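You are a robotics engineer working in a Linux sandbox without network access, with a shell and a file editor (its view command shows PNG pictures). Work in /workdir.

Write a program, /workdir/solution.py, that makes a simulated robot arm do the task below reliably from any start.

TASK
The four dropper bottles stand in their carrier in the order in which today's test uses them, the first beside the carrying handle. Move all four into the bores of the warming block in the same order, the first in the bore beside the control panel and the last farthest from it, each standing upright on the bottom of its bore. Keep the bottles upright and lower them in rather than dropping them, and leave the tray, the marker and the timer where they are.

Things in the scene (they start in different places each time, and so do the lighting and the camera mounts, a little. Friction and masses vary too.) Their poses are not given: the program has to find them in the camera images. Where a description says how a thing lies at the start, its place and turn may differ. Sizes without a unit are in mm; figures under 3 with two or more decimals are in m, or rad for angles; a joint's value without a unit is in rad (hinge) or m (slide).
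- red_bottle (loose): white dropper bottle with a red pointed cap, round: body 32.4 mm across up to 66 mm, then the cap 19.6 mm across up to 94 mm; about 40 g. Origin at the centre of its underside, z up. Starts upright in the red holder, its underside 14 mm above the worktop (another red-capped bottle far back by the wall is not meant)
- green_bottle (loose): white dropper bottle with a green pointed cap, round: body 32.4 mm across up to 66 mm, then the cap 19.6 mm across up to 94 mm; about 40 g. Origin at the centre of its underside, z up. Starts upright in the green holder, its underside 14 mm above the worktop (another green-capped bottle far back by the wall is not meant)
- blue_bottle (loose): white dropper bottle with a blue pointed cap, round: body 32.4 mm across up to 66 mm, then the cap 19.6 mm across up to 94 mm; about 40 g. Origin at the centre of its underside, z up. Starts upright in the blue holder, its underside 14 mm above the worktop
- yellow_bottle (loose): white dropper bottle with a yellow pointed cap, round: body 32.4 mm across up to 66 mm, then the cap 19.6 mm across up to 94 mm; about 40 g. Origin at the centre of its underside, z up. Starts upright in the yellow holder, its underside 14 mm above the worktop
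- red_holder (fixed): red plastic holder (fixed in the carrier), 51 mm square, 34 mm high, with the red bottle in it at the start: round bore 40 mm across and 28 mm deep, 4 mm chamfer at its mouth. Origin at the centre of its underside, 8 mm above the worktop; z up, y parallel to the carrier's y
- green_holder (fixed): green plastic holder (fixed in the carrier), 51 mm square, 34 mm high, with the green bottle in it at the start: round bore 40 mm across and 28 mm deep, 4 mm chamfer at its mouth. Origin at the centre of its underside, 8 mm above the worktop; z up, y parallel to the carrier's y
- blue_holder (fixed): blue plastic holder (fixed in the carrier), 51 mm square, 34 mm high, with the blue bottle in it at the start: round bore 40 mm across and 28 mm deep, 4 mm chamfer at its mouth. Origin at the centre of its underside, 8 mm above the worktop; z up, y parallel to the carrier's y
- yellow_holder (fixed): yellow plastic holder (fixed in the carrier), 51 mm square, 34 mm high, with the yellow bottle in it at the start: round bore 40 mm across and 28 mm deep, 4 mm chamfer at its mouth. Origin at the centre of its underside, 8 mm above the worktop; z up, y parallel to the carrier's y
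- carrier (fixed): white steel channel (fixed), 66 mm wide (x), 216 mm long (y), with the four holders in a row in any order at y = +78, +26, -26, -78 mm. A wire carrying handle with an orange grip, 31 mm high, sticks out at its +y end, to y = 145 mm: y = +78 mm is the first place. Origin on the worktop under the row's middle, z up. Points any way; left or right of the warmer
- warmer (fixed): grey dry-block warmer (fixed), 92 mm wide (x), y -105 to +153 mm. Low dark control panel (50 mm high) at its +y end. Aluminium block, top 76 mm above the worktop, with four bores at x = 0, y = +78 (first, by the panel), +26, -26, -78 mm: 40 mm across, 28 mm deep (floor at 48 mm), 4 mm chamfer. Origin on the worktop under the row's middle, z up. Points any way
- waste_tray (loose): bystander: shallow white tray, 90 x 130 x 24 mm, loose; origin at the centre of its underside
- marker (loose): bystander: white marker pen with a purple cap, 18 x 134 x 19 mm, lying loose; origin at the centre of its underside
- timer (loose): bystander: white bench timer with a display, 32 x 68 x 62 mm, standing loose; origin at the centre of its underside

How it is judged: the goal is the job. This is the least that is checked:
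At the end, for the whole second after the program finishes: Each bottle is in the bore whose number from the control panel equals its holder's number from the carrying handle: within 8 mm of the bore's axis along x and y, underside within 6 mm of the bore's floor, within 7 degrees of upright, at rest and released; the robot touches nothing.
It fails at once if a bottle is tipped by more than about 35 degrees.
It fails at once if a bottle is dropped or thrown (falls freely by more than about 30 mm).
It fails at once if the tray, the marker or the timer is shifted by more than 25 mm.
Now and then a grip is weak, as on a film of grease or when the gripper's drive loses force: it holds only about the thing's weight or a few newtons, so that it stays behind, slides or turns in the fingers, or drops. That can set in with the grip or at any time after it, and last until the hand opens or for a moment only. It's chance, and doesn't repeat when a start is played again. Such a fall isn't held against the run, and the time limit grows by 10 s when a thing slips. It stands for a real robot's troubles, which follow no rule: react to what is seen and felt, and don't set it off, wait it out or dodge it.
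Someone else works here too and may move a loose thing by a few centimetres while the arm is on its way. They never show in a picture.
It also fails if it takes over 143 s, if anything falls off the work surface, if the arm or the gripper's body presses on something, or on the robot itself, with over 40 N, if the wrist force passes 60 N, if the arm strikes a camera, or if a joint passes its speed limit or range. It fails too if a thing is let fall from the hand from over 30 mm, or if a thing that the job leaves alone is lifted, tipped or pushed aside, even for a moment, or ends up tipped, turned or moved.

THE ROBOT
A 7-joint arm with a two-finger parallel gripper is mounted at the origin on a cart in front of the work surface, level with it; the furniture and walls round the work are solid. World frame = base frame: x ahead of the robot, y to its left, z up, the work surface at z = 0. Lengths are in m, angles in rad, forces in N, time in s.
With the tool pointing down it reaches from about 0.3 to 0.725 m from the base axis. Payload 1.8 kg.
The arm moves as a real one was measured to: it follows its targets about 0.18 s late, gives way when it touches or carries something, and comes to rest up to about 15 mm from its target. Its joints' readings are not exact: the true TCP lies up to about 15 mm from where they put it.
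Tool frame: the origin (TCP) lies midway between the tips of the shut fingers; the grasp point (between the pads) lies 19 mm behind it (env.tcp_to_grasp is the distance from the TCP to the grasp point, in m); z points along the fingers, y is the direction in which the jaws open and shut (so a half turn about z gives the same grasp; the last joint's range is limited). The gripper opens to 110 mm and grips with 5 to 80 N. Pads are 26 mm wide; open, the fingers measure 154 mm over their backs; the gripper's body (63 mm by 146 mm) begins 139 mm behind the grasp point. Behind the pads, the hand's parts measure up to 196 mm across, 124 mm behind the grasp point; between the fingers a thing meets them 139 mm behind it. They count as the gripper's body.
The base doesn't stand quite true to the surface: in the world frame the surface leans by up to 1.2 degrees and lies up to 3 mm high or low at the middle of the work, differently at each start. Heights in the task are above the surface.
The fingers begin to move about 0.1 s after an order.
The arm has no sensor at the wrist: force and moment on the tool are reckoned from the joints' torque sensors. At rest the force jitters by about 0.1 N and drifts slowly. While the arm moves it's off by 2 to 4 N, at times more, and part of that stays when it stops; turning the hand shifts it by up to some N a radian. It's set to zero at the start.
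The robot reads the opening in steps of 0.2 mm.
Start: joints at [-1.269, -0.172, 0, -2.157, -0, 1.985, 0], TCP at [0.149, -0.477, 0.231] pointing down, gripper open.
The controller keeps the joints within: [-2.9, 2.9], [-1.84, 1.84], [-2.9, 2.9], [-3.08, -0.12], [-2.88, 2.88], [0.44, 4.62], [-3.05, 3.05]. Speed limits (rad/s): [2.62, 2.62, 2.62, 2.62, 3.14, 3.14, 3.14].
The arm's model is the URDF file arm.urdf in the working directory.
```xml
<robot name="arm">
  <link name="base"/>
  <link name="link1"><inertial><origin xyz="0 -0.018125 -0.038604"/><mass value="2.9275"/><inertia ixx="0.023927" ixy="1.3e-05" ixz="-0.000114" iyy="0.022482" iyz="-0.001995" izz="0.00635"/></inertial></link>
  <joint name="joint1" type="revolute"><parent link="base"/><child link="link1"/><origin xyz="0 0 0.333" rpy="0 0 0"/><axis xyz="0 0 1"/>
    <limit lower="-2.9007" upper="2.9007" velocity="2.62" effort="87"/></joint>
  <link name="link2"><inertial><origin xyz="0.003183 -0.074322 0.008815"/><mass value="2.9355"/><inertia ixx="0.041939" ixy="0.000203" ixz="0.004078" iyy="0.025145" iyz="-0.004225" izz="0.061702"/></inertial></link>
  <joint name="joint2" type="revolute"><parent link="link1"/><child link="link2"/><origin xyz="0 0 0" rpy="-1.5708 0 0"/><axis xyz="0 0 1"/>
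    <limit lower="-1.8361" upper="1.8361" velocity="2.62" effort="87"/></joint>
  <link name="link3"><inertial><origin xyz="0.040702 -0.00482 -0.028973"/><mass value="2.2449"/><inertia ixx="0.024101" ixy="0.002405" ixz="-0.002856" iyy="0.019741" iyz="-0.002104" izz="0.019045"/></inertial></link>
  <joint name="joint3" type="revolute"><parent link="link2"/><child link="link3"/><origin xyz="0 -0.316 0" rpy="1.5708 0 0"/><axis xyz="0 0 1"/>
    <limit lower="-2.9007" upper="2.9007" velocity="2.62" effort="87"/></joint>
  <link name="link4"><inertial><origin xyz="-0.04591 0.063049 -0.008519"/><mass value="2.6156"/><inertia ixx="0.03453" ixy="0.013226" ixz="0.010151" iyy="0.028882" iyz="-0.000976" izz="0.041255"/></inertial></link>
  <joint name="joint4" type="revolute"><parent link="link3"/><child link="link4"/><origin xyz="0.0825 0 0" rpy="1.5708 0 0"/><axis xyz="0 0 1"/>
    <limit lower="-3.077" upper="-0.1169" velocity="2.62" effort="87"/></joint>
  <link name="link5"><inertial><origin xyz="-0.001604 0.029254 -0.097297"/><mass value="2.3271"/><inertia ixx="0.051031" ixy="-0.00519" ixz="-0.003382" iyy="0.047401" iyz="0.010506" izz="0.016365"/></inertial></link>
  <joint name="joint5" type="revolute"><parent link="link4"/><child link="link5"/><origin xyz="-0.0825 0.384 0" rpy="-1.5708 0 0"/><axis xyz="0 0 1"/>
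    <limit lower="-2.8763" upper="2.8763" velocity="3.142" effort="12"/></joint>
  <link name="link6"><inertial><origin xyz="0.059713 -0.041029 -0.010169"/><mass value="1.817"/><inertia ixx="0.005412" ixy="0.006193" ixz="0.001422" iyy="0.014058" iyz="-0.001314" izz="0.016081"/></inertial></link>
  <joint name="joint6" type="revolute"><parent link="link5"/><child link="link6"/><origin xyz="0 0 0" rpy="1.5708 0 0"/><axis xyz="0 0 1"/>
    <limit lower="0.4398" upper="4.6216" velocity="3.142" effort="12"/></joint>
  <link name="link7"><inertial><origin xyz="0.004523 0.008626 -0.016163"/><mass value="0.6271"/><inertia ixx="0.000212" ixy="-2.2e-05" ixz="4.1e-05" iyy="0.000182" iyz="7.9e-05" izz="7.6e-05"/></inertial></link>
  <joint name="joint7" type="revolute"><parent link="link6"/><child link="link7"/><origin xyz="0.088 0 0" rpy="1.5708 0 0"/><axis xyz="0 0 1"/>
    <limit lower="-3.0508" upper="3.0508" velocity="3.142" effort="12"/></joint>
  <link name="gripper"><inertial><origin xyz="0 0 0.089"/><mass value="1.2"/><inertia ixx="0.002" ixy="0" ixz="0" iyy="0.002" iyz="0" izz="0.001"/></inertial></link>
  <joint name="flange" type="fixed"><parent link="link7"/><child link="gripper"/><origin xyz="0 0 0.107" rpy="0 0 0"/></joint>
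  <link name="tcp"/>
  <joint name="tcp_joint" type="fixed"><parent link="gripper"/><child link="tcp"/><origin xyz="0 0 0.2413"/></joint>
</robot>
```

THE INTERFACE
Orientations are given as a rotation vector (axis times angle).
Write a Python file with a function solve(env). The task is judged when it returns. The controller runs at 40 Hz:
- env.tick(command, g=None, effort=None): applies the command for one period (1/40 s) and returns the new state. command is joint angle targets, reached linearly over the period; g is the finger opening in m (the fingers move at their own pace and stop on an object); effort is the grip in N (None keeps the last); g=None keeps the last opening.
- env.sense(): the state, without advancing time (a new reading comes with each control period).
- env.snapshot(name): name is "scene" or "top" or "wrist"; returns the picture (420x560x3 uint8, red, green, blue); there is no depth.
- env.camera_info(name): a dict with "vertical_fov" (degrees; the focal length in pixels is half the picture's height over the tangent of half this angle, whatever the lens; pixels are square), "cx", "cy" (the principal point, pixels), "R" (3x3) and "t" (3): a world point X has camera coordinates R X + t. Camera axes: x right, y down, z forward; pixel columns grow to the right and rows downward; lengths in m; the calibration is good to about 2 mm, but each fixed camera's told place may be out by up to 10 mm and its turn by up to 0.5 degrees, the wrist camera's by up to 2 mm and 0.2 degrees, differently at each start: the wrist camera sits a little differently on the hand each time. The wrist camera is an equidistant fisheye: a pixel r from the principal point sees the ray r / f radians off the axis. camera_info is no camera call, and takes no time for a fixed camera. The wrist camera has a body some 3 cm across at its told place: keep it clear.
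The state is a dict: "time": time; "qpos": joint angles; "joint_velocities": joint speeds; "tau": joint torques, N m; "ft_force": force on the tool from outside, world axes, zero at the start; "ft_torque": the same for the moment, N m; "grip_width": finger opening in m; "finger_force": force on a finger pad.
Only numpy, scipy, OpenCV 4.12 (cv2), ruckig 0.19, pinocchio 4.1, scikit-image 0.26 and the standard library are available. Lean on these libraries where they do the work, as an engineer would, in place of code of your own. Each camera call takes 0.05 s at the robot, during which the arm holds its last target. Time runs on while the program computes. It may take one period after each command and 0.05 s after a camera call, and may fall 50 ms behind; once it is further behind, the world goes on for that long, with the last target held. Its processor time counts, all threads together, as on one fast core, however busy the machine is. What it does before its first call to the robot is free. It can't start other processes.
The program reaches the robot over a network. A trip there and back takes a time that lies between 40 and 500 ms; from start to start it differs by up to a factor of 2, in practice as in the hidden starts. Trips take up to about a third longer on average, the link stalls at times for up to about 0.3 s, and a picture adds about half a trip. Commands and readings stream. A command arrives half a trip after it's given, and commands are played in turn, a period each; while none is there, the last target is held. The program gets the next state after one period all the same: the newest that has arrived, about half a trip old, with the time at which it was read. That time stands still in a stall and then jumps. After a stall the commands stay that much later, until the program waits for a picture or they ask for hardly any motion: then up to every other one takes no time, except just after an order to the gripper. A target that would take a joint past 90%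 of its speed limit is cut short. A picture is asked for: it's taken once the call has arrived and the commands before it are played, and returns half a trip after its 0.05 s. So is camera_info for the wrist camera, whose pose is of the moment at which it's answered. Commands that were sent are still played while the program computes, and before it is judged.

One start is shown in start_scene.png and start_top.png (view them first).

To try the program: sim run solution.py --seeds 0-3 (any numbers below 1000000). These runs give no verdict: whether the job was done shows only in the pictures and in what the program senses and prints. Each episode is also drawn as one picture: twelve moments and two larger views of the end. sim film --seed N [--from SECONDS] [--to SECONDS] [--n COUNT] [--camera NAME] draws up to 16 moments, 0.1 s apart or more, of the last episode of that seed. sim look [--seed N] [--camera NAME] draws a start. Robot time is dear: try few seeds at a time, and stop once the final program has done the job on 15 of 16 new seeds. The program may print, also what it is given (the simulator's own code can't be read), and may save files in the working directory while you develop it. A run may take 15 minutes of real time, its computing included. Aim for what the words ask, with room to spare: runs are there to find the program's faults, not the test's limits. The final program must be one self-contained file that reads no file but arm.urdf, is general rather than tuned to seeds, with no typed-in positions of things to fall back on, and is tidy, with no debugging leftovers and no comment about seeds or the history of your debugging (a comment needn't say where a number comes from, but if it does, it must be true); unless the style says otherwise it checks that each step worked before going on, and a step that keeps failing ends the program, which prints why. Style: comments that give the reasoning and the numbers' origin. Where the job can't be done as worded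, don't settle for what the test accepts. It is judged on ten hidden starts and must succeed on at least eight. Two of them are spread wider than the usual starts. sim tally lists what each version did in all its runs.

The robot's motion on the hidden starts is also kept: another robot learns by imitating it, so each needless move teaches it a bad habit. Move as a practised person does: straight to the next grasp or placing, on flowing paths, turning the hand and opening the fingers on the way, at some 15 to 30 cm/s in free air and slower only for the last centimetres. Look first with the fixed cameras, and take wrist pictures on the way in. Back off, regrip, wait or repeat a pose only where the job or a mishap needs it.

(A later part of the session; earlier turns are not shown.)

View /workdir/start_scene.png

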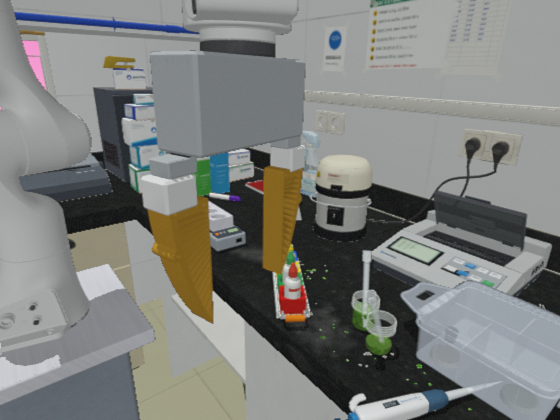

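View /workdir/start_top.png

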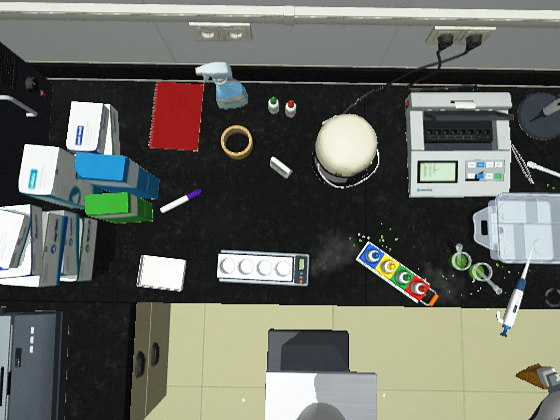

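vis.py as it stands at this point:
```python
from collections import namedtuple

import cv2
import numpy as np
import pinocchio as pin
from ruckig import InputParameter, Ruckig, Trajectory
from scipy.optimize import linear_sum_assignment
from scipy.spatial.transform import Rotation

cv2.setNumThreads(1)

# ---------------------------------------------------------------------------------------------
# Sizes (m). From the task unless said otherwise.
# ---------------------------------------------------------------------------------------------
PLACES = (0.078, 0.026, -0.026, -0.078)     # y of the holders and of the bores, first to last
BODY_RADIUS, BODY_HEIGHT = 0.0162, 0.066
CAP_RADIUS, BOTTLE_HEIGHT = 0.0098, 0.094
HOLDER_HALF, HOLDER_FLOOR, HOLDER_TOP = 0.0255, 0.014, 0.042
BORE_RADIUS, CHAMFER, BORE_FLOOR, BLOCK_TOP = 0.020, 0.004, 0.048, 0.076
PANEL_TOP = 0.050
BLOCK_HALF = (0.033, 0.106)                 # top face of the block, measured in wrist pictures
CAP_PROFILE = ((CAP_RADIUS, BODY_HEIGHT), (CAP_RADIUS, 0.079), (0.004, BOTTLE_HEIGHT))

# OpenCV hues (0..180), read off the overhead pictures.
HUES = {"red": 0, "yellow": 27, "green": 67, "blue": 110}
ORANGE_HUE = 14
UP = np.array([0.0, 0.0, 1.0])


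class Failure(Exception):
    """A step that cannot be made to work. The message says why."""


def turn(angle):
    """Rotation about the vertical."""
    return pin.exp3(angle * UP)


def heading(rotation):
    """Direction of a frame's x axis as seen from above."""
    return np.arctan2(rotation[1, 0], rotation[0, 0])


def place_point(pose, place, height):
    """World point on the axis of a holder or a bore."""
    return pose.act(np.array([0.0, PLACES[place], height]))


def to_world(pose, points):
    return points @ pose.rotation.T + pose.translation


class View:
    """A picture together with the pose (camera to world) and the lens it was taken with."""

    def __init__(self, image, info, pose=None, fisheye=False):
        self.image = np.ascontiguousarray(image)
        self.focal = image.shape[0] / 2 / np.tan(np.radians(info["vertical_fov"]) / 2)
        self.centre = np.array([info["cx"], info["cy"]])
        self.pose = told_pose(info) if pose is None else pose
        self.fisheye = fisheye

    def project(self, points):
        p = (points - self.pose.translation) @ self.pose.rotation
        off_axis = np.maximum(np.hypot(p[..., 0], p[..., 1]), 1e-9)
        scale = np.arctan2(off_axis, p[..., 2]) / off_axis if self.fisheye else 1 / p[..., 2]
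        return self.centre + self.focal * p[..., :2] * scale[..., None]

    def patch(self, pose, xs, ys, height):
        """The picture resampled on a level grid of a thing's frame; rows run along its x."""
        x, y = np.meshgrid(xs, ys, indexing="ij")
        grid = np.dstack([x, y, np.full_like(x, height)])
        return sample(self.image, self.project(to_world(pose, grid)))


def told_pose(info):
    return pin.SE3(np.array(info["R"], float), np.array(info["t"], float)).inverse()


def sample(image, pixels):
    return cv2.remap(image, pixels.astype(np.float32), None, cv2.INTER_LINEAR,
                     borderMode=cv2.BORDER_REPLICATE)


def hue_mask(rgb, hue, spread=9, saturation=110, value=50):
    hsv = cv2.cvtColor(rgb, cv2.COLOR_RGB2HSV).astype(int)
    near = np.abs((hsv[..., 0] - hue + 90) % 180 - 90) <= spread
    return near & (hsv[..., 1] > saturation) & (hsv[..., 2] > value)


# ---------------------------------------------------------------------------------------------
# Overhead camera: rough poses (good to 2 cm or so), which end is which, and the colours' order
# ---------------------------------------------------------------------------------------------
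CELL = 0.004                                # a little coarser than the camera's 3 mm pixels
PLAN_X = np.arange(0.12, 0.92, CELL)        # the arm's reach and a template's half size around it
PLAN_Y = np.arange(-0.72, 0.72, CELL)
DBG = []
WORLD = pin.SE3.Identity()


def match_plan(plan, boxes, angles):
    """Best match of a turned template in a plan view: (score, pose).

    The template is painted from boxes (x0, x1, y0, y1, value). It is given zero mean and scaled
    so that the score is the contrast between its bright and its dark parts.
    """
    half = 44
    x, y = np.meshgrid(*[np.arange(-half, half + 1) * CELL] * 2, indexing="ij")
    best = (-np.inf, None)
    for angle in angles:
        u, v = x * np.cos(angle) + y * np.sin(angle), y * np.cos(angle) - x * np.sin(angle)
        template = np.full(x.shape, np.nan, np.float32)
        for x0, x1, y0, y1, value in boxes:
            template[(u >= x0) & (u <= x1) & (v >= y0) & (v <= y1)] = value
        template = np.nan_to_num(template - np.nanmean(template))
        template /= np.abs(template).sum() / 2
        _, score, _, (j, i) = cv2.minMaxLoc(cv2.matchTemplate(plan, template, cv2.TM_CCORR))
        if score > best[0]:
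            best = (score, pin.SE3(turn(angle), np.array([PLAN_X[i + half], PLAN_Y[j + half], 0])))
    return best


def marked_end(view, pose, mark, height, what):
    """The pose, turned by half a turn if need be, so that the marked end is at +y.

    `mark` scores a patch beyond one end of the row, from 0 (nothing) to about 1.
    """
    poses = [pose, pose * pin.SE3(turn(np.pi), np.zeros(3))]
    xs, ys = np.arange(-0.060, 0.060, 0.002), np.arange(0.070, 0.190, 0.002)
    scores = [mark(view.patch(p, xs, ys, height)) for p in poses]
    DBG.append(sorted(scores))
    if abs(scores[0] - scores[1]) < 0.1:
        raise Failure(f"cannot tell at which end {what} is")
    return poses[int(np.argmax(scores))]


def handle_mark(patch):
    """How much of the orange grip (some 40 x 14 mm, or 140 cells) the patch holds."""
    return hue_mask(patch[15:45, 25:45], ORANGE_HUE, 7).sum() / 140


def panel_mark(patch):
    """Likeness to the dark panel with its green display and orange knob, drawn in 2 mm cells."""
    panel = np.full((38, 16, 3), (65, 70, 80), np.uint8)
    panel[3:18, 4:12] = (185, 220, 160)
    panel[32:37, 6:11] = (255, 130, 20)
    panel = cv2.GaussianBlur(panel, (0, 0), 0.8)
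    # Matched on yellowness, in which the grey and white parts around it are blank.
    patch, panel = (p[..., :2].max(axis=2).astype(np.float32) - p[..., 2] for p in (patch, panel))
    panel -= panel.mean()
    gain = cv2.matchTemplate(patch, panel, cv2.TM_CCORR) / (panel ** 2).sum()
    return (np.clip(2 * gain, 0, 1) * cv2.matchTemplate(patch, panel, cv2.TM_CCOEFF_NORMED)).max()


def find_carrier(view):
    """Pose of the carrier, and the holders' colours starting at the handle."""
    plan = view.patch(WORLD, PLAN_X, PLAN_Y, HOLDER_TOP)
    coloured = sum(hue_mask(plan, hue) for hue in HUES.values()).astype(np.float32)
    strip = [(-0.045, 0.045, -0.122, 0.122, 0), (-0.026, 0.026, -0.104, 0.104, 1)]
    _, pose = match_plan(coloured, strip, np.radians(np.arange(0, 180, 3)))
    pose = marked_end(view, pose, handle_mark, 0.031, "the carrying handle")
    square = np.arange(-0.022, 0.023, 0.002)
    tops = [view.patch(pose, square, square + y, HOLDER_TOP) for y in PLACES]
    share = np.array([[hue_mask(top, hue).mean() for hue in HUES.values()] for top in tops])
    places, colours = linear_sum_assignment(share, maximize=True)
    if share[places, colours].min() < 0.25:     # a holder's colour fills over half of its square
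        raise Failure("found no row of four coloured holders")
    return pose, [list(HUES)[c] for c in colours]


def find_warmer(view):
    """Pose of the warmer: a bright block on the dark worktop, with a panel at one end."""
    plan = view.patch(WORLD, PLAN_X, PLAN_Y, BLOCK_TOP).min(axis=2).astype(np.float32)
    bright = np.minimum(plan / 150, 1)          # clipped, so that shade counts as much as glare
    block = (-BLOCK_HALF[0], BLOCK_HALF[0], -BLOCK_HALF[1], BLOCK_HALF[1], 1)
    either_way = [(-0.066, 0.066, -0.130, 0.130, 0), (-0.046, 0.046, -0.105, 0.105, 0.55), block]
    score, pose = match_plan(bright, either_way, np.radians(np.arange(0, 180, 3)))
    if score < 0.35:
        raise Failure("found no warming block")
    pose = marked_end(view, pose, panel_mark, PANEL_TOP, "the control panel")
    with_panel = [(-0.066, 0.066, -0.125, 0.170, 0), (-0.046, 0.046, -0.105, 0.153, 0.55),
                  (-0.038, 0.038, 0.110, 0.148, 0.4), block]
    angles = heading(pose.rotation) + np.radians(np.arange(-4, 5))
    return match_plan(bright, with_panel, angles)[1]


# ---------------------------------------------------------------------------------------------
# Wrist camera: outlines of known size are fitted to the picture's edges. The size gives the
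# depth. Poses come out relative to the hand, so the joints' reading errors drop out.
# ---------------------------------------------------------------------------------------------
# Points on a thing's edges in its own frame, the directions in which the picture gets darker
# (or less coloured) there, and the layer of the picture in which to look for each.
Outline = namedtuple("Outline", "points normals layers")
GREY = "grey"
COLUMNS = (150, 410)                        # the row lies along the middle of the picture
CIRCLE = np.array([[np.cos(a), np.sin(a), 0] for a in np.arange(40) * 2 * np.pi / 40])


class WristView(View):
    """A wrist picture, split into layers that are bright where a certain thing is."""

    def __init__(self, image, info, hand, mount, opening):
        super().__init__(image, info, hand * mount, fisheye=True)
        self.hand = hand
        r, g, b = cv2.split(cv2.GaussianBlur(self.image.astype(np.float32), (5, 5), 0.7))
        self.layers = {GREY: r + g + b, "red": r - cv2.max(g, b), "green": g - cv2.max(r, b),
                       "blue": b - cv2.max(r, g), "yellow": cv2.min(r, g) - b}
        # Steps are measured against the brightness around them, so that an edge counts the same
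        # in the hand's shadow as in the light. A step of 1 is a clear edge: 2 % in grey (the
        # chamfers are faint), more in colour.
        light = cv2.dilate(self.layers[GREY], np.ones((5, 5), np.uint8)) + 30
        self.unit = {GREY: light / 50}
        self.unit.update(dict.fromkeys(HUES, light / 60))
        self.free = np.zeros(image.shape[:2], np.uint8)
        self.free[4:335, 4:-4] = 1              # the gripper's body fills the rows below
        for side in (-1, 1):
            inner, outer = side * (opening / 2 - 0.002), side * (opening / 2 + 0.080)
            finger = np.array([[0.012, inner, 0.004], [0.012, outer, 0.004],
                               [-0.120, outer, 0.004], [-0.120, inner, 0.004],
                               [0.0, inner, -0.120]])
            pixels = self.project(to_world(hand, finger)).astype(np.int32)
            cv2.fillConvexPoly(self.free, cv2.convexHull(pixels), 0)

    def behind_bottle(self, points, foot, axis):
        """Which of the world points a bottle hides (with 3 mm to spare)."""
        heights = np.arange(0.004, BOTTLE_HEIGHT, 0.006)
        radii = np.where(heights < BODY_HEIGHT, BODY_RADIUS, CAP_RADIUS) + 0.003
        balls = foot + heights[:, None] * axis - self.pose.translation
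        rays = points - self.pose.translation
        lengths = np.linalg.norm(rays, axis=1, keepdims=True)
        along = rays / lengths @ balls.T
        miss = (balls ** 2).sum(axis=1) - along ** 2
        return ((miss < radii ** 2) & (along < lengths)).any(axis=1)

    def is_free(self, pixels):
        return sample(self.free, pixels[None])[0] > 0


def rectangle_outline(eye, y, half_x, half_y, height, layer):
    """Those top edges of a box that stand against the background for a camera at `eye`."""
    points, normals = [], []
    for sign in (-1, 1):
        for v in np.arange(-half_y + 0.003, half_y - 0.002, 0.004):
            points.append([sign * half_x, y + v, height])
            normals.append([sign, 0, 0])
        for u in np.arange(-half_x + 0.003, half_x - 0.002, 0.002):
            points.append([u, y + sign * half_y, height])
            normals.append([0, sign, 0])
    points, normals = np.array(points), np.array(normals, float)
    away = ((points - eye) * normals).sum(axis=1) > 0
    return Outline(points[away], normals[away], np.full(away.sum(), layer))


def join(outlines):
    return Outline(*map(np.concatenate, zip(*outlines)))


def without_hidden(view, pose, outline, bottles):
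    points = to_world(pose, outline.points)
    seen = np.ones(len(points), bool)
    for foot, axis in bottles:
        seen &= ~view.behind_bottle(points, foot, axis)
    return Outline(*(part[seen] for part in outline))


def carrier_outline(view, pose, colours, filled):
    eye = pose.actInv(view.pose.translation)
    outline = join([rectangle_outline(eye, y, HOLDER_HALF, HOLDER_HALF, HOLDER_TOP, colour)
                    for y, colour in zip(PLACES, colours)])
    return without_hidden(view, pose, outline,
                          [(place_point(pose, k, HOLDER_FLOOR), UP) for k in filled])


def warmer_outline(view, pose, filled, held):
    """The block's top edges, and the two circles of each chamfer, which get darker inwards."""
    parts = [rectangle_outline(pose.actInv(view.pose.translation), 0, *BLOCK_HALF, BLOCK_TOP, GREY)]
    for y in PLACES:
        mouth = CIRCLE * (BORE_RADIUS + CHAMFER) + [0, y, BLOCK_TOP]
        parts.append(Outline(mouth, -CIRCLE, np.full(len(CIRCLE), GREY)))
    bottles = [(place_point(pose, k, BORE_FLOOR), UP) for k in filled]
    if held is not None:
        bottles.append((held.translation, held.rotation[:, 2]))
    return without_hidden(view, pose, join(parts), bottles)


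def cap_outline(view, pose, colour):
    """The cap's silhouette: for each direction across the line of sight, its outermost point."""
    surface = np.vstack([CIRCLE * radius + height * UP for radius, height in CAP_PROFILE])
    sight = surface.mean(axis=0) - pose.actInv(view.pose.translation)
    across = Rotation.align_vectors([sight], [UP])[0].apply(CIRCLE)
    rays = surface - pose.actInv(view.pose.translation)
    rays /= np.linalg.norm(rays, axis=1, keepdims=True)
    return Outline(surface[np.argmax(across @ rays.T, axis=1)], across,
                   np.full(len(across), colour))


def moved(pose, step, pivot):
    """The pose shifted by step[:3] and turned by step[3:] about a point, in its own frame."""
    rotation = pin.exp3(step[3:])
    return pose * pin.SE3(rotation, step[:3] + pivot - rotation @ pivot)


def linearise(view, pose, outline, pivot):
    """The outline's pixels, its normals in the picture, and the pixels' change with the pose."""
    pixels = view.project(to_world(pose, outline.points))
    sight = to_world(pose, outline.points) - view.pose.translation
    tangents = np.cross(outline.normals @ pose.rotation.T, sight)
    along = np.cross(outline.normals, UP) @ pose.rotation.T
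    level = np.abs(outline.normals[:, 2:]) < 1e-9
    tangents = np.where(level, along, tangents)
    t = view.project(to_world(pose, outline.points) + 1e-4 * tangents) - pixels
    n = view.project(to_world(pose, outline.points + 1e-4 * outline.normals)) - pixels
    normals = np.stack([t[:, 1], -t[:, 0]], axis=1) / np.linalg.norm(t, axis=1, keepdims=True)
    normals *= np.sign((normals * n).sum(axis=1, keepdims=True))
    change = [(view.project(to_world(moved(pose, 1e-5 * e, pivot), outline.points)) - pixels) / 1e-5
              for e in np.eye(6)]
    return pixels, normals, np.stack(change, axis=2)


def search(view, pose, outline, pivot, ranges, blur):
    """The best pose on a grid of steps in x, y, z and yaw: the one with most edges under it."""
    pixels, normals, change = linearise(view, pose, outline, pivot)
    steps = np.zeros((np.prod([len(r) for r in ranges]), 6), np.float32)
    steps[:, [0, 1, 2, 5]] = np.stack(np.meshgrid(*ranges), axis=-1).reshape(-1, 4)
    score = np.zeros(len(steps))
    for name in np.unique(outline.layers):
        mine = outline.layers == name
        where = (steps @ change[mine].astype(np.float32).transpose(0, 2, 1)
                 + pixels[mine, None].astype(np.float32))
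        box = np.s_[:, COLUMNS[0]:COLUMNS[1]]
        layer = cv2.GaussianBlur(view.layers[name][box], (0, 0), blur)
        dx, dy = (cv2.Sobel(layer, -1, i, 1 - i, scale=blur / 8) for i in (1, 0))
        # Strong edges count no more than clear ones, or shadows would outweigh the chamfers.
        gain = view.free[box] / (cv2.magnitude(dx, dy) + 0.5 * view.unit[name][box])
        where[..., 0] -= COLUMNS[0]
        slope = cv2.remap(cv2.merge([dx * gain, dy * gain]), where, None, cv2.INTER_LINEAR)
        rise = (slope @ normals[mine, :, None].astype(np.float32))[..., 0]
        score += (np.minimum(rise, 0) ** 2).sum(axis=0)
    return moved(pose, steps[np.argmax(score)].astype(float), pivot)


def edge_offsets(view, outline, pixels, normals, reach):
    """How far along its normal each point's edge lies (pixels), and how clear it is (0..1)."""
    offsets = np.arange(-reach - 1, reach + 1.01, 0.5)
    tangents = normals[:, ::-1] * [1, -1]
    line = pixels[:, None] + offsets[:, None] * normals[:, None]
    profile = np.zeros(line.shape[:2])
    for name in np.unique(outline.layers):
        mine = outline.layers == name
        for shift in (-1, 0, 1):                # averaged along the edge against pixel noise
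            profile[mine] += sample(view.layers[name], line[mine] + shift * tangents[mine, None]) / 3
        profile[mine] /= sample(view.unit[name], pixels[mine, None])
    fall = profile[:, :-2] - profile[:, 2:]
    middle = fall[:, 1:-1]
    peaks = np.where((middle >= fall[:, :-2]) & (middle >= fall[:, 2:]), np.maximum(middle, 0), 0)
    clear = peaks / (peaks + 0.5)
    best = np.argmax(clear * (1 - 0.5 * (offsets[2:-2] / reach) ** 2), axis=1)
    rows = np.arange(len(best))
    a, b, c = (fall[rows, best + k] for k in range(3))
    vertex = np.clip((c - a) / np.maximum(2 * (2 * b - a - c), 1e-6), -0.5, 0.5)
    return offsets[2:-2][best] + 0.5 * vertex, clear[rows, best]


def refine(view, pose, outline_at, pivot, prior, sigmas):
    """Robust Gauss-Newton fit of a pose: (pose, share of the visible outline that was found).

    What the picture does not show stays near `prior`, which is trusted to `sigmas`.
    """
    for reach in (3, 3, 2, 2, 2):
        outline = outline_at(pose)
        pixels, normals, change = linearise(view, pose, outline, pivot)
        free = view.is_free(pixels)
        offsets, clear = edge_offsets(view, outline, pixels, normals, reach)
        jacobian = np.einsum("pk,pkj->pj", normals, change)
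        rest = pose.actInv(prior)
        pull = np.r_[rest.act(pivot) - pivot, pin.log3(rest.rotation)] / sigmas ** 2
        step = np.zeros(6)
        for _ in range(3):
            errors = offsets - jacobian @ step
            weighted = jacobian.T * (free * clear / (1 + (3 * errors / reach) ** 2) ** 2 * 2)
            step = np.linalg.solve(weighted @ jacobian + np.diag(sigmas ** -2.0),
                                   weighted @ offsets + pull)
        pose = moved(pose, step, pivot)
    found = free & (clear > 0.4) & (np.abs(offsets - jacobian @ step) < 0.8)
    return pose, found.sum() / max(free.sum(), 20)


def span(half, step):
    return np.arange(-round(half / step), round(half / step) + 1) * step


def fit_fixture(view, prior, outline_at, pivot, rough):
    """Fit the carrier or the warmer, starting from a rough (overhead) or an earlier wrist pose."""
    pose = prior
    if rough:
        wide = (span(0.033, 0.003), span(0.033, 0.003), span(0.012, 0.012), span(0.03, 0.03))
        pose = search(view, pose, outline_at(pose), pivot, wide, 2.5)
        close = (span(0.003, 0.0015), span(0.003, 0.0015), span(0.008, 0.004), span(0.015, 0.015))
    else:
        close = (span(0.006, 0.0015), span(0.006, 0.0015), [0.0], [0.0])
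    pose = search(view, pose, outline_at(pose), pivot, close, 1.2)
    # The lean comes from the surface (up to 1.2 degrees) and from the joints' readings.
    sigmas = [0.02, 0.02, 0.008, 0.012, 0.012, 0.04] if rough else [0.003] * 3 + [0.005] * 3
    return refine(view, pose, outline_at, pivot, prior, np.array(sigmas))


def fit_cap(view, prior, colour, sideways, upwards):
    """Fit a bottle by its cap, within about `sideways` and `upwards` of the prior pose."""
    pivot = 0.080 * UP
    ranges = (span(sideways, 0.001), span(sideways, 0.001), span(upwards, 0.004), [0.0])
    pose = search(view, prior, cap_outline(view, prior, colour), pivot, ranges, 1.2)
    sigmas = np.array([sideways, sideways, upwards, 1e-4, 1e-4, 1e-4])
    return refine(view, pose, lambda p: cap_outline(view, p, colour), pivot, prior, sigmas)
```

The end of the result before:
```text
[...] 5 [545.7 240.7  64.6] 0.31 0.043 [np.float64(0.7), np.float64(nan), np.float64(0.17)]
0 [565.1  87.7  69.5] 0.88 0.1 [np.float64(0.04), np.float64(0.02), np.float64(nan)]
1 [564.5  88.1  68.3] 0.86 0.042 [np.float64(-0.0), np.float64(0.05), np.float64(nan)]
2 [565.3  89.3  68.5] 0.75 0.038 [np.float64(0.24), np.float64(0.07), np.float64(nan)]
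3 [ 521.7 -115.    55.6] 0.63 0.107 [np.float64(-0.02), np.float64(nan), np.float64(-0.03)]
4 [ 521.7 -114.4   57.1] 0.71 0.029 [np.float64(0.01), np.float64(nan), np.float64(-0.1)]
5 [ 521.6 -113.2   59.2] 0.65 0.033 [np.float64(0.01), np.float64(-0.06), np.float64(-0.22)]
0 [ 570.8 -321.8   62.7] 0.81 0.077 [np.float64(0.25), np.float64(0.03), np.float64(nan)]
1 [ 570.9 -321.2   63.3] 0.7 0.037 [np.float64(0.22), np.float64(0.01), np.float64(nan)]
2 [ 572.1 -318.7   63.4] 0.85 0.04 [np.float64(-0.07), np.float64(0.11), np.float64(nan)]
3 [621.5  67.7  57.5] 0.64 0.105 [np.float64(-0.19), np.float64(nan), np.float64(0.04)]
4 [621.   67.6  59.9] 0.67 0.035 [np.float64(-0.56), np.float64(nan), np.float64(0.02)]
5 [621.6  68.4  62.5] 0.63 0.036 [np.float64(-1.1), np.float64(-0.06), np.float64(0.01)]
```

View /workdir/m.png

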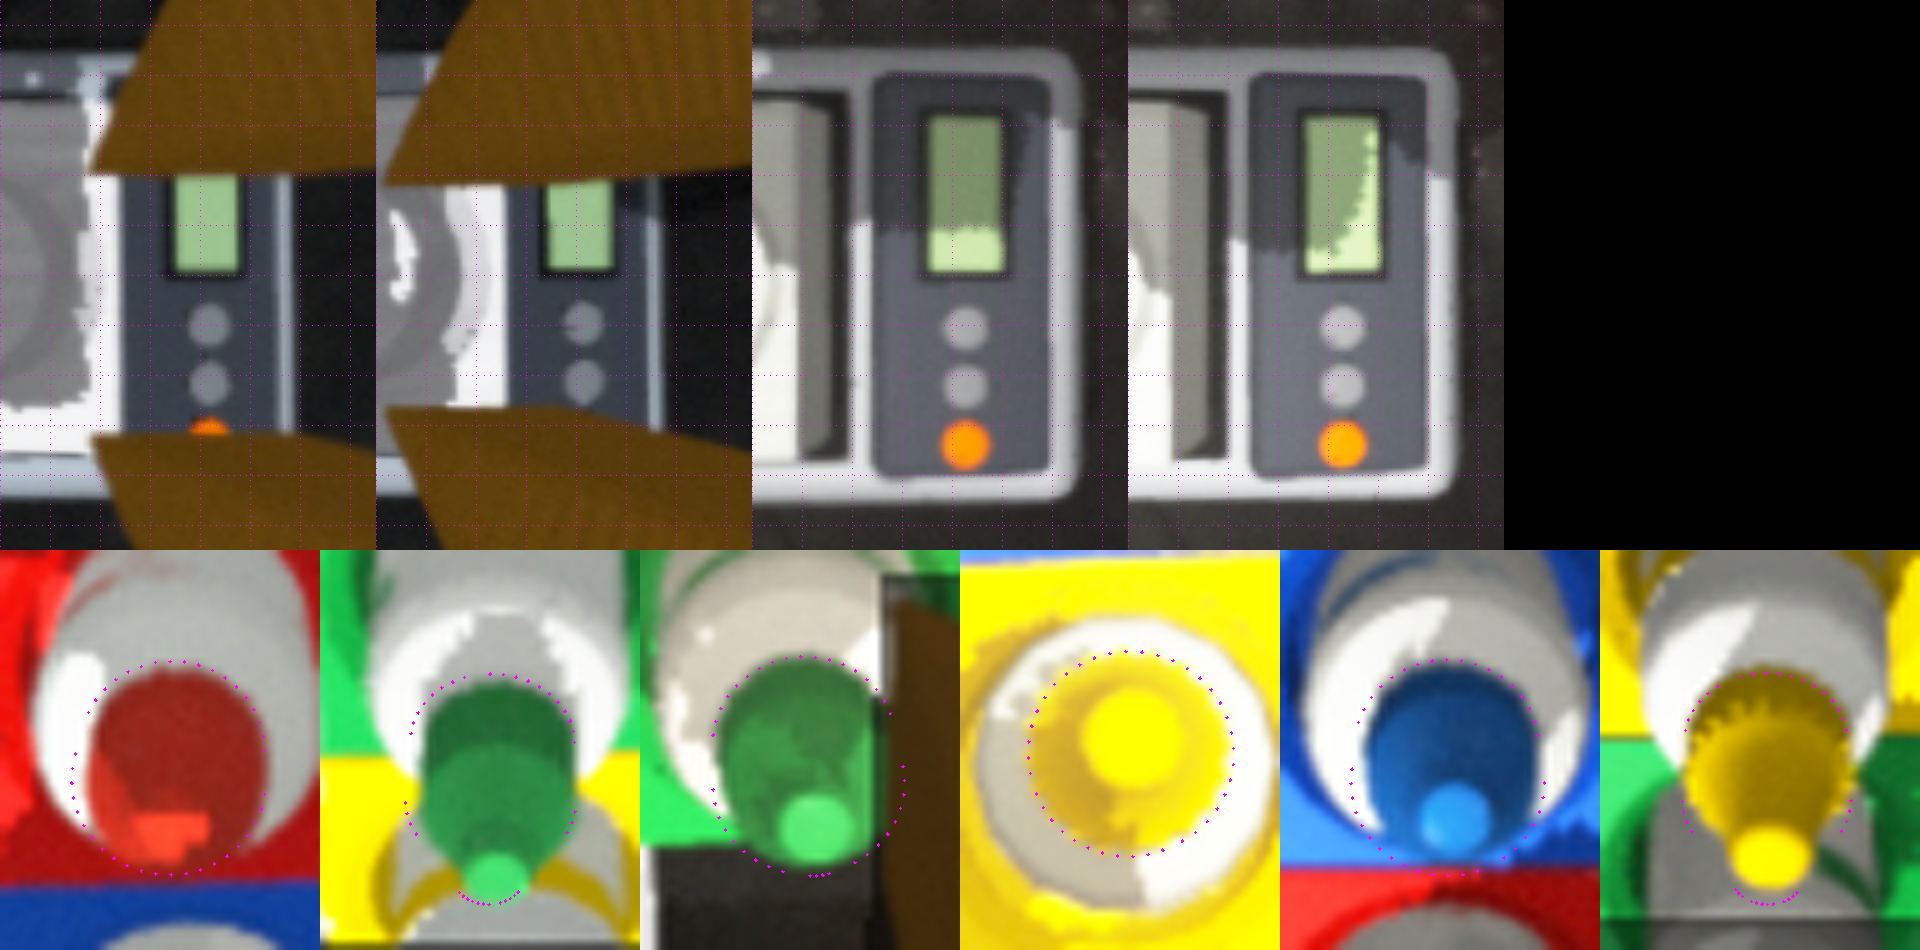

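```bash
cd /workdir; python - <<'E'
s=open('vis.py').read()
s=s.replace('    DBG.append(sorted(scores))\n','').replace('DBG = []\n','')
s=s.replace('''BLOCK_HALF = (0.033, 0.106)                 # top face of the block, measured in wrist pictures
CAP_PROFILE = ((CAP_RADIUS, BODY_HEIGHT), (CAP_RADIUS, 0.079), (0.004, BOTTLE_HEIGHT))
''','''
# Measured in wrist pictures. Rectangles are (centre x, centre y, half size in x, half size in y).
BLOCK = (0.0, 0.0, 0.0325, 0.106)           # the block's top face
PANEL = (0.0, 0.1315, 0.039, 0.0170)        # the dark field of the control panel
DISPLAY = (-0.016, 0.132, 0.015, 0.007)
# The caps differ a little: (radius, height) of the foot, of the top of the collar and of the tip.
SLIM_CAP = ((0.0089, 0.0665), (0.0089, 0.079), (0.0036, 0.094))
CAPS = {"red": SLIM_CAP, "green": SLIM_CAP, "blue": SLIM_CAP,
        "yellow": ((0.0098, 0.0655), (0.0098, 0.076), (0.0046, 0.093))}
''')
s=s.replace("(-BLOCK_HALF[0], BLOCK_HALF[0], -BLOCK_HALF[1], BLOCK_HALF[1], 1)","(-BLOCK[2], BLOCK[2], -BLOCK[3], BLOCK[3], 1)")
s=s.replace("in CAP_PROFILE","in CAPS[colour]")
a=s.index('def rectangle_outline');b=s.index('def cap_outline')
s=s[:a]+'''def rectangle_outline(rectangle, height, layer):
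    x, y, half_x, half_y = rectangle
    points, normals = [], []
    for sign in (-1, 1):
        for v in span(half_y - 0.004, 0.004):
            points.append([x + sign * half_x, y + v, height])
            normals.append([sign, 0, 0])
        for u in span(half_x - 0.004, 0.003):
            points.append([x + u, y + sign * half_y, height])
            normals.append([0, sign, 0])
    return Outline(np.array(points), np.array(normals, float), np.full(len(points), layer))


def join(outlines):
    return Outline(*map(np.concatenate, zip(*outlines)))


def part_of(outline, keep):
    return Outline(*(field[keep] for field in outline))


def without_hidden(view, pose, outline, bottles):
    points = to_world(pose, outline.points)
    seen = np.ones(len(points), bool)
    for bottle in bottles:
        seen &= ~view.behind_bottle(points, bottle)
    return part_of(outline, seen)


def standing(pose, place, floor):
    """Pose of a bottle that stands in the middle of a holder or a bore."""
    return pin.SE3(pose.rotation, place_point(pose, place, floor))


def carrier_outline(view, pose, colours, filled):
    """The holders' top edges, but for those where the camera sees the like-coloured side too."""
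    tops = join([rectangle_outline((0, y, HOLDER_HALF, HOLDER_HALF), HOLDER_TOP, colour)
                 for y, colour in zip(PLACES, colours)])
    sight = tops.points - pose.actInv(view.pose.translation)
    tops = part_of(tops, (sight * tops.normals).sum(axis=1) > 0)
    return without_hidden(view, pose, tops, [standing(pose, k, HOLDER_FLOOR) for k in filled])


def warmer_outline(view, pose, filled, held):
    """The block's top edges, the mouths of the bores, and the panel with its display."""
    dark = rectangle_outline(PANEL, PANEL_TOP, GREY)
    panel = join([dark._replace(normals=-dark.normals), rectangle_outline(DISPLAY, PANEL_TOP, GREY)])
    # Seen from the far end, the block hides the near part of the panel.
    eye = pose.actInv(view.pose.translation)
    at_block_top = panel.points + (eye - panel.points) * (BLOCK_TOP - PANEL_TOP) / (eye[2] - PANEL_TOP)
    parts = [part_of(panel, at_block_top[:, 1] > BLOCK[3] + 0.003),
             rectangle_outline(BLOCK, BLOCK_TOP, GREY)]
    for y in PLACES:
        mouth = CIRCLE * (BORE_RADIUS + CHAMFER) + [0, y, BLOCK_TOP]
        parts.append(Outline(mouth, -CIRCLE, np.full(len(CIRCLE), GREY)))
    bottles = [standing(pose, k, BORE_FLOOR) for k in filled] + ([] if held is None else [held])
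    return without_hidden(view, pose, join(parts), bottles)


'''+s[b:]
s=s.replace("def behind_bottle(self, points, foot, axis)","def behind_bottle(self, points, bottle)").replace("balls = foot + heights[:, None] * axis -","balls = to_world(bottle, heights[:, None] * UP) -")
open('vis.py','w').write(s)
E
cat > arm.py <<'E'


# ---------------------------------------------------------------------------------------------
# Motion
# ---------------------------------------------------------------------------------------------
PERIOD = 1 / 40
# Limits of a stroke: speed, acceleration, jerk.
ACROSS = (0.28, 0.9, 5.0)
VERTICAL = (0.22, 1.0, 7.0)
TURNING = (1.3, 4.0, 22.0)                  # rad; well under half of the joints' speed limits
APPROACH = (0.10, 0.6, 5.0)                 # the last centimetres, between other things
TOUCH = (0.025, 0.3, 5.0)


class Stroke:
    """A jerk-limited move from rest to rest. Calling it gives the share done at a time."""

    def __init__(self, *moves):
        """Each move is (distance, limits); they are made in step, at the pace of the slowest."""
        limits = np.min([np.array(lim) / max(abs(size), 1e-4) for size, lim in moves], axis=0)
        request = InputParameter(1)
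        request.current_position, request.target_position = [0.0], [1.0]
        request.max_velocity, request.max_acceleration, request.max_jerk = limits[:, None].tolist()
        self.trajectory = Trajectory(1)
        Ruckig(1).calculate(request, self.trajectory)
        self.duration = self.trajectory.duration

    def __call__(self, time):
        return self.trajectory.at_time(min(max(time, 0.0), self.duration))[0][0]

    def time_at(self, share):
        times = np.linspace(0, self.duration, 40)
        return np.interp(share, [self(t) for t in times], times)


class Path:
    """Up, across and down in one flowing move, the hand turning on the way across.

    The strokes overlap as far as they can while the TCP stays on the start's vertical below the
    height `leave` and on the goal's vertical below `arrive`. With `touch`, the path ends by
    creeping down that much farther.
    """

    def __init__(self, start, goal, apex=0.0, leave=0.0, arrive=0.0, down=VERTICAL, touch=0.0):
        self.start, self.touch = start, touch
        self.shift = (goal.translation - start.translation) * [1, 1, 0]
        self.twist = pin.log3(goal.rotation @ start.rotation.T)
        z0, z1 = start.translation[2], goal.translation[2]
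        apex = max(apex, z0, z1)
        self.rise, self.fall = apex - z0, apex - z1
        distance, angle = np.linalg.norm(self.shift), np.linalg.norm(self.twist)
        self.up, self.down = Stroke((self.rise, VERTICAL)), Stroke((self.fall, down))
        self.across = Stroke((distance, ACROSS), (angle, TURNING))
        self.creep = Stroke((touch, TOUCH))

        # The first and the last 2 mm (at the TCP or at the fingers' backs) count as on the vertical.
        slack = self.across.time_at(min(0.002 / max(distance, 0.05 * angle, 1e-6), 0.5))
        self.across_from = max(self.up.time_at((leave - z0) / max(self.rise, 1e-6)) - slack, 0.0)
        across_end = self.across_from + self.across.duration
        low = self.down.time_at((apex - arrive) / max(self.fall, 1e-6))
        self.down_from = max(across_end - slack - low, self.up.duration * (self.rise > 1e-3), 0.0)
        down_end = self.down_from + self.down.duration
        self.creep_from = max(down_end - 0.25, 0.0)
        self.duration = max(across_end, down_end, self.creep_from + self.creep.duration)

    def __call__(self, time):
        share = self.across(time - self.across_from)
        height = (self.rise * self.up(time) - self.fall * self.down(time - self.down_from)
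                  - self.touch * self.creep(time - self.creep_from))
        return pin.SE3(pin.exp3(share * self.twist) @ self.start.rotation,
                       self.start.translation + share * self.shift + height * UP)


class Arm:
    """Follows TCP paths closely, although the arm is soft and its joints stick.

    The arm behaves like springs and dampers in the joints and at the flange, with dry friction.
    The figures below were fitted to recorded joint sweeps. Each target is set ahead of the path
    by as much as these springs must stretch to move the arm along it.
    """

    JOINT_STIFFNESS = np.array([40.0, 30, 50, 25, 35, 25, 10])
    JOINT_DAMPING = np.array([6.3, 7.3, 7.5, 6.0, 3.8, 2.75, 1.5])
    FLANGE_STIFFNESS = np.array([400.0, 400, 400, 15, 15, 15])
    FLANGE_DAMPING = np.array([37.0, 37, 37, 2, 2, 2])
    ROTOR_INERTIA = np.array([0.16, 0.2, 0.13, 0.12, 0.05, 0.05, 0.07])
    FRICTION = np.array([0.82, 1.2, 0.7, 1.28, 1.01, 0.42, 0.54])
    TORQUE_BIAS = np.array([-0.05, 0.11, -0.08, -0.18, 0.05, -0.165, -0.12])

    def __init__(self, env):
        self.model = pin.buildModelFromUrdf("arm.urdf")
        self.data = self.model.createData()
        self.tcp, self.flange = self.model.getFrameId("tcp"), self.model.getFrameId("gripper")
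        self.env = env
        self.state = env.sense()
        self.sliding = np.zeros(7)          # the share of each joint's friction being overcome
        self.relax()
        self.lens = env.camera_info("wrist")
        self.mount = self.hand().actInv(told_pose(self.lens))

    def forward(self, q):
        pin.framesForwardKinematics(self.model, self.data, q)
        return self.data.oMf[self.tcp].copy()

    def hand(self):
        """The TCP's pose by the newest joint readings."""
        return self.forward(self.state["qpos"])

    def jacobian(self, q, frame):
        return pin.computeFrameJacobian(self.model, self.data, q, frame, pin.LOCAL_WORLD_ALIGNED)

    def inverse(self, pose, q):
        """Joints for a pose near that of q. Joint 3 is held at zero, which keeps the elbow up."""
        for _ in range(2):
            now = self.forward(q)
            error = np.r_[pose.translation - now.translation,
                          pin.log3(pose.rotation @ now.rotation.T), -0.1 * q[2]]
            rows = np.vstack([self.jacobian(q, self.tcp), np.eye(7)[2]])
            q = q + np.linalg.solve(rows.T @ rows + 1e-6 * np.eye(7), rows.T @ error)
        if (q < self.model.lowerPositionLimit + 0.03).any() or (
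                q > self.model.upperPositionLimit - 0.03).any() or np.abs(error[:6]).max() > 0.003:
            raise Failure(f"cannot reach {pose.translation.round(3)}")
        return q

    def relax(self):
        """Take the pose that the arm is in as the planned one, so that it stops pressing."""
        self.planned = [self.state["qpos"].copy()] * 3      # the last three steps
        self.pose = self.hand()
        self.sliding[:] = 0

    def step(self, pose=None, opening=None, effort=None):
        """One control period: on to `pose` (or stay), with an order for the fingers if any."""
        latest = self.planned[-1] if pose is None else self.inverse(pose, self.planned[-1])
        before, q, after = self.planned = self.planned[1:] + [latest]
        self.pose = self.pose if pose is None else pose
        speed, acceleration = (after - before) / (2 * PERIOD), (after - 2 * q + before) / PERIOD ** 2
        # Friction changes sides over the first 2 mrad of a move, not with a jump.
        self.sliding = np.clip(self.sliding + (after - q) / 0.001, -1, 1)
        flange = self.jacobian(q, self.flange).copy()
        stiffness = np.diag(self.JOINT_STIFFNESS) + flange.T * self.FLANGE_STIFFNESS @ flange
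        damping = np.diag(self.JOINT_DAMPING) + flange.T * self.FLANGE_DAMPING @ flange
        torque = pin.rnea(self.model, self.data, q, speed, acceleration).copy()
        torque -= pin.computeGeneralizedGravity(self.model, self.data, q)
        torque += (self.ROTOR_INERTIA * acceleration + damping @ speed
                   + self.FRICTION * self.sliding + self.TORQUE_BIAS)
        self.state = self.env.tick(q + np.linalg.solve(stiffness, torque), opening, effort)

    def follow(self, path, alarm=None, opening=None):
        """Follow a path. If alarm() comes true, brake along it and return False."""
        time, pace, alarmed = 0.0, 1.0, False
        while time < path.duration and pace > 0:
            time += pace * PERIOD
            self.step(path(time), opening)
            opening = None
            alarmed = alarmed or (alarm is not None and alarm())
            pace -= alarmed * PERIOD / 0.25
        return not alarmed

    def hold(self, seconds):
        for _ in range(round(seconds / PERIOD)):
            self.step()

    def catch_up(self):
        """Wait until all commands have been played: the camera's pose is only told after that."""
        self.hold(0.1)                      # the arm's own dead time
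        self.env.camera_info("wrist")
        self.state = self.env.sense()

    def look(self):
        """A wrist picture at the end of a move, with the hand's pose at that moment."""
        self.hold(0.05)
        image = self.env.snapshot("wrist")
        self.state = self.env.sense()
        return WristView(image, self.lens, self.hand(), self.mount, self.state["grip_width"])
E
cat > job.py <<'E'


# ---------------------------------------------------------------------------------------------
# The job
# ---------------------------------------------------------------------------------------------
GRIP_HEIGHT = 0.035
OPENING = 0.058
GRIP_FORCE = 25.0
POINTING_DOWN = np.diag([1.0, -1.0, -1.0])


class Job:
    def __init__(self, env):
        self.arm = Arm(env)
        top = View(env.snapshot("top"), env.camera_info("top"))
        self.carrier, self.colours = find_carrier(top)
        self.warmer = find_warmer(top)
        self.carrier_seen = self.warmer_seen = False
        self.choose_sides()

    def choose_sides(self):
        start = heading(self.arm.pose.rotation)
        best = np.inf
        for at_carrier, at_warmer in ((1, 1), (1, -1), (-1, 1), (-1, -1)):
            a = start + wrap(heading(self.carrier.rotation) + at_carrier * np.pi / 2 - start)
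            b = a + wrap(heading(self.warmer.rotation) + at_warmer * np.pi / 2 - a)
            wrist = [np.arctan2(*place_point(pose, k, 0)[1::-1]) - yaw
                     for pose, yaw in ((self.carrier, a), (self.warmer, b)) for k in (0, 3)]
            cost = abs(a - start) + 7 * abs(b - a) + 100 * max(np.abs(wrist).max() - 2.75, 0)
            if cost < best:
                best = cost
                self.at_carrier, self.at_warmer = (
                    turn(side * np.pi / 2) @ POINTING_DOWN for side in (at_carrier, at_warmer))

    def run(self):
        arm = self.arm
        for k, colour in enumerate(self.colours):
            hover = pin.SE3(self.carrier.rotation @ self.at_carrier, place_point(self.carrier, k, HOLDER_FLOOR + BOTTLE_HEIGHT + (0.022 if k else 0.045)))
            top = self.warmer.translation[2] + BORE_FLOOR + BOTTLE_HEIGHT
            arm.follow(Path(arm.pose, hover, apex=top + 0.02, leave=top + 0.004 if k else 0), opening=OPENING)
            view = arm.look()
            old = self.carrier
            self.carrier, q = fit_fixture(view, old, lambda p: carrier_outline(view, p, self.colours, range(k, 4)), HOLDER_TOP * UP, k == 0)
            if k == 0: self.warmer.translation += (self.carrier.translation - old.translation) * [1, 1, 0]
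            bottle, qc = fit_cap(view, standing(self.carrier, k, HOLDER_FLOOR), colour, 0.004, 0.001)
            print(k, colour, 'carrier', round(q, 2), mm(self.carrier.translation - old.translation), 'cap', qc, mm(bottle.translation - place_point(self.carrier, k, HOLDER_FLOOR)), 'trk', mm(view.hand.translation - arm.pose.translation))
            grasp = pin.SE3(self.carrier.rotation @ self.at_carrier, bottle.act(GRIP_HEIGHT * UP))
            arm.follow(Path(arm.pose, grasp, arrive=bottle.translation[2] + BOTTLE_HEIGHT - 0.01, down=APPROACH))
            arm.step(opening=0.0, effort=GRIP_FORCE)
            for i in range(40):
                arm.step()
                if i == 5: print('   grasp trk', mm(arm.hand().translation - grasp.translation))
                if arm.state["finger_force"] > GRIP_FORCE * .6: break
            print('   grip', i, arm.state["finger_force"], arm.state["grip_width"])
            held = arm.hand().actInv(bottle)
            held.translation[1] = 0
            hover = pin.SE3(self.warmer.rotation @ self.at_warmer, place_point(self.warmer, k, BLOCK_TOP + GRIP_HEIGHT + 0.034))
            ctop = self.carrier.translation[2] + HOLDER_FLOOR + BOTTLE_HEIGHT
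            if not arm.follow(Path(arm.pose, hover, apex=(top if k else ctop) + GRIP_HEIGHT + 0.03, leave=ctop + GRIP_HEIGHT + .005, arrive=top + GRIP_HEIGHT + .005 if k else 0), alarm=lambda: arm.state["grip_width"] < 0.029):
                print('SLIP', arm.state); arm.hold(1); arm.look(); arm.env.snapshot('top'); return
            view = arm.look()
            seen, qc = fit_cap(view, view.hand * held, colour, 0.005, 0.03)
            old = self.warmer
            self.warmer, q = fit_fixture(view, old, lambda p: warmer_outline(view, p, range(k), seen), BLOCK_TOP * UP, k == 0)
            print('   warmer', round(q, 2), mm(self.warmer.translation - old.translation), 'held', qc, mm(held.translation), mm(view.hand.actInv(seen).translation), 'trk', mm(view.hand.translation - arm.pose.translation))
            held.translation[1] = view.hand.actInv(seen).translation[1]
            rotation = self.warmer.rotation @ self.at_warmer
            seat = place_point(self.warmer, k, BORE_FLOOR) - rotation @ held.translation
            arm.follow(Path(arm.pose, pin.SE3(rotation, seat + 0.004 * UP), arrive=seat[2] + 0.034, down=APPROACH, touch=0.011))
            f0 = arm.state["ft_force"]
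            arm.catch_up()
            print('   seat', mm(arm.hand().translation - seat), arm.state["ft_force"].round(1))
            arm.relax()
            arm.step(opening=OPENING)
            for i in range(40):
                arm.step()
                if arm.state["grip_width"] > 0.036: break
        arm.follow(Path(arm.pose, pin.SE3(arm.pose.rotation, arm.pose.translation + 0.09 * UP)))
        arm.look()


def mm(x): return (x * 1000).round(1)
def wrap(angle):
    return (angle + np.pi) % (2 * np.pi) - np.pi


def solve(env):
    Job(env).run()
E
cat > rec.py <<'E'


_solve = solve
def solve(env):
    import pickle, time, os
    R = {'log': [], 'pics': [], 'views': [], 'fits': []}
    class E:
        def __getattr__(s, n): return getattr(env, n)
        def snapshot(s, n):
            im = env.snapshot(n)
            if n != 'wrist': R['pics'].append((n, im, env.camera_info(n), len(R['log'])))
            return im
    st, lk = Arm.step, Arm.look
    def step(s, *a, **k):
        st(s, *a, **k); R['log'].append((s.planned[1], s.state))
    def look(s):
        v = lk(s); R['views'].append((v.image, s.lens, v.hand.homogeneous, s.mount.homogeneous, s.state, len(R['log']))); return v
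    Arm.step, Arm.look = step, look
    g = globals(); ff, fc = g['fit_fixture'], g['fit_cap']
    def f1(view, prior, outline_at, pivot, rough):
        r = ff(view, prior, outline_at, pivot, rough); R['fits'].append((len(R['views']) - 1, 'fix', prior.homogeneous, r[0].homogeneous, r[1], tuple(outline_at(r[0])), rough)); return r
    def f2(view, prior, colour, *a, **k):
        r = fc(view, prior, colour, *a, **k); R['fits'].append((len(R['views']) - 1, colour, prior.homogeneous, r[0].homogeneous, r[1], tuple(cap_outline(view, r[0], colour)), a)); return r
    g['fit_fixture'], g['fit_cap'] = f1, f2
    try: _solve(E())
    finally:
        Arm.step, Arm.look = st, lk; g['fit_fixture'], g['fit_cap'] = ff, fc
        n = 'd/r%d.pkl' % (time.time_ns() // 1000000 % 10**9); print(n); pickle.dump(R, open(n, 'wb'))
E
cat vis.py arm.py job.py rec.py > dev.py; sim run dev.py --seeds 0-2
```

```text
seed 0: ran (38.84 s, 0.17 s of it while the program computed)
  peaks (forces smoothed over 0.04 s; joint_speed as a share of its limit): {'wrist_N': 11.9, 'joint_speed': 0.39}
  printed:
    0 red carrier 0.67 [ 1.6 -6.7  2.5] cap 0.8 [-0.7 -0.5  0. ] trk [-0.3  1.2  0.7]
       grasp trk [-1.   1.1  0.7]
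       grip 10 24.987235944718122 0.029866
       warmer 0.88 [0.8 7.4 9.9] held 0.9459459459459459 [ 1.2  0.  35.7] [ 2.1  0.1 29.6] trk [ 1.  -0.8 -0.6]
       seat [ 1.1 -0.7 -1.6] [-6.8 -2.1  3.3]
    1 blue carrier 0.76 [ 0.6 -0.   2.1] cap 0.7 [-0.6 -0.3  0.1] trk [-0.4  0.5  0.4]
       grasp trk [-1.   0.8  0.4]
       grip 10 24.983924176194705 0.029866
       warmer 0.83 [-0.8 -0.8 -2.3] held 0.972972972972973 [ 0.9  0.  35.4] [ 1.6  0.  31.1] trk [ 0.  -0.9 -0.9]
       seat [ 1.5 -0.3  2.5] [-8.  -1.9  3.7]
    2 green carrier 0.78 [0.9 0.3 1.2] cap 0.75 [-0.7 -0.3  0.1] trk [-0.1  0.2  0.1]
       grasp trk [-1.   0.2  0.9]
       grip 10 24.97482451493852 0.029866
       warmer 0.81 [-0.8 -0.5 -1.6] held 0.9736842105263158 [ 0.4  0.  35.2] [ 0.3  0.1 33.5] trk [-0.3 -0.6 -0.5]
       seat [1.2 0.1 5.2] [-6.7 -3.1  5.7]
    3 yellow carrier 0.8 [0.7 0.4 0.4] cap 0.725 [-0.8  1.2 -0.3] trk [-0.7  0.5 -0.3]
       grasp trk [-0.8  1.1  0. ]
       grip 10 24.96628982888069 0.029866
       warmer 0.39 [4.5 4.8 0.3] held 0.8888888888888888 [ 1.2  0.  35. ] [-1.2 -0.3 40.3] trk [-0.9 -0.3 -0.7]
       seat [-1.8 -1.8  5.1] [-10.5  -3.9   8.8]
    d/r219497805.pkl
seed 1: ran (35.98 s, 0.16 s of it while the program computed)
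  peaks (forces smoothed over 0.04 s; joint_speed as a share of its limit): {'wrist_N': 14.53, 'joint_speed': 0.3}
  printed:
    0 green carrier 0.95 [ 18.3 -16.2   7.1] cap 0.425 [0.8 2.3 0.1] trk [-0.4 -1.  -0.4]
       grasp trk [-1.2 -1.  -0.3]
       grip 10 24.99730466224719 0.029866
       warmer 0.9 [-0.5 -6.1  5.5] held 0.967741935483871 [-1.4  0.  34.7] [ 2.7 -2.  31.8] trk [-1.5  0.1 -1.2]
       seat [-0.  -0.3  1.9] [-3.1  0.1  8.9]
    1 red carrier 0.74 [ 0.8 -0.1 -0.4] cap 0.775 [-0.2  0.   0.1] trk [-0.7 -0.7 -0.2]
       grasp trk [-1.4 -0.6 -0.2]
       grip 10 24.99708907926106 0.029866
       warmer 0.81 [-0.4 -0.  -1.3] held 1.0 [-1.1  0.  34.8] [ 0.1 -2.  31.7] trk [-1.2  0.1 -1.6]
       seat [ 0.7 -0.3  3.3] [-5.2  0.6  6.5]
    2 yellow carrier 0.81 [ 0.2 -0.2  1.8] cap 0.6 [ 0.2  1.3 -0.1] trk [-1.  -0.7 -0.1]
       grasp trk [-1.4 -1.  -0.1]
       grip 9 29.836688579816837 0.029866
       warmer 0.82 [-0.1  0.3 -1.1] held 1.0 [-1.5  0.  34.9] [-3.8 -2.3 43.2] trk [-1.4  0.3 -1.9]
       seat [ 1.  -0.5  6.6] [-4.2  1.2 10. ]
    3 blue carrier 0.81 [-0.2  0.6 -1. ] cap 0.775 [-0.5  0.1  0.1] trk [-0.2 -2.4  1.7]
       grasp trk [-1.4 -1.2  0.1]
       grip 11 29.871562564512715 0.029866
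       warmer 0.71 [-0.1  0.6  0.6] held 1.0 [-1.7  0.  35. ] [-0.2 -1.8 32.2] trk [-1.5  0.3 -1.8]
       seat [ 1.  -0.7  5.8] [-4.8  0.7 10.4]
    d/r219490331.pkl
seed 2: ran (37.23 s, 0.17 s of it while the program computed)
  peaks (forces smoothed over 0.04 s; joint_speed as a share of its limit): {'wrist_N': 13.22, 'joint_speed': 0.25}
  printed:
    0 blue carrier 0.73 [ -3.  -12.4   3.6] cap 0.3 [-2.7  1.4  0.1] trk [0.  1.2 0.9]
       grasp trk [1.  0.9 2.8]
       grip 10 29.29074807674624 0.029648
       warmer 0.9 [6.9 3.9 2.4] held 0.9459459459459459 [ 0.6  0.  37.2] [ 2.5  0.  38. ] trk [-0.2 -0.8 -0.9]
       seat [ 1.5 -1.1  4.8] [-1.3 -1.8  7.6]
    1 red carrier 0.73 [-0.2  1.5 -1.8] cap 0.8 [-0.3 -0.7  0. ] trk [0.4 0.5 0.4]
       grasp trk [-0.7  0.6  0.5]
       grip 10 29.83751256542746 0.029866
       warmer 0.73 [-0.6  2.7 -1.5] held 1.0 [ 0.9  0.  35.5] [ 1.3 -0.1 33.9] trk [-0.8 -0.9 -1.3]
       seat [ 2.  -1.3  6. ] [-1.6 -2.   7.8]
    2 yellow carrier 0.81 [ 0.  -0.9 -0.7] cap 0.675 [-1.3  0.8 -0.1] trk [1.1 0.6 1. ]
       grasp trk [-0.6  0.4  0.3]
       grip 11 24.987110485089943 0.029866
       warmer 0.78 [ 0.5 -0.2  1.3] held 1.0 [ 0.7  0.  35.3] [-2.7 -0.4 42.6] trk [-0.8 -1.2 -1.6]
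       seat [ 1.2 -1.4  4.5] [-1.2 -1.6  6.6]
    3 green carrier 0.82 [1.2 2.1 1.9] cap 0.7 [ 0.1 -1.5 -0.1] trk [-0.4  0.4 -0.4]
       grasp trk [-0.4  0.4  0. ]
       grip 11 29.89616972832117 0.029866
       warmer 0.87 [ 0.4  0.1 -1.1] held 0.9487179487179487 [ 0.6  0.  35. ] [ 1.   0.1 32.8] trk [-0.8 -1.1 -1.7]
       seat [ 1.5 -0.5  7.5] [ 0.  -2.7  8.2]
    d/r219496364.pkl
seed 0 drawn, picture: /workdir/pics/film_10_0.png
seed 1 drawn, picture: /workdir/pics/film_10_1.png
seed 2 drawn, picture: /workdir/pics/film_10_2.png
3 run
```

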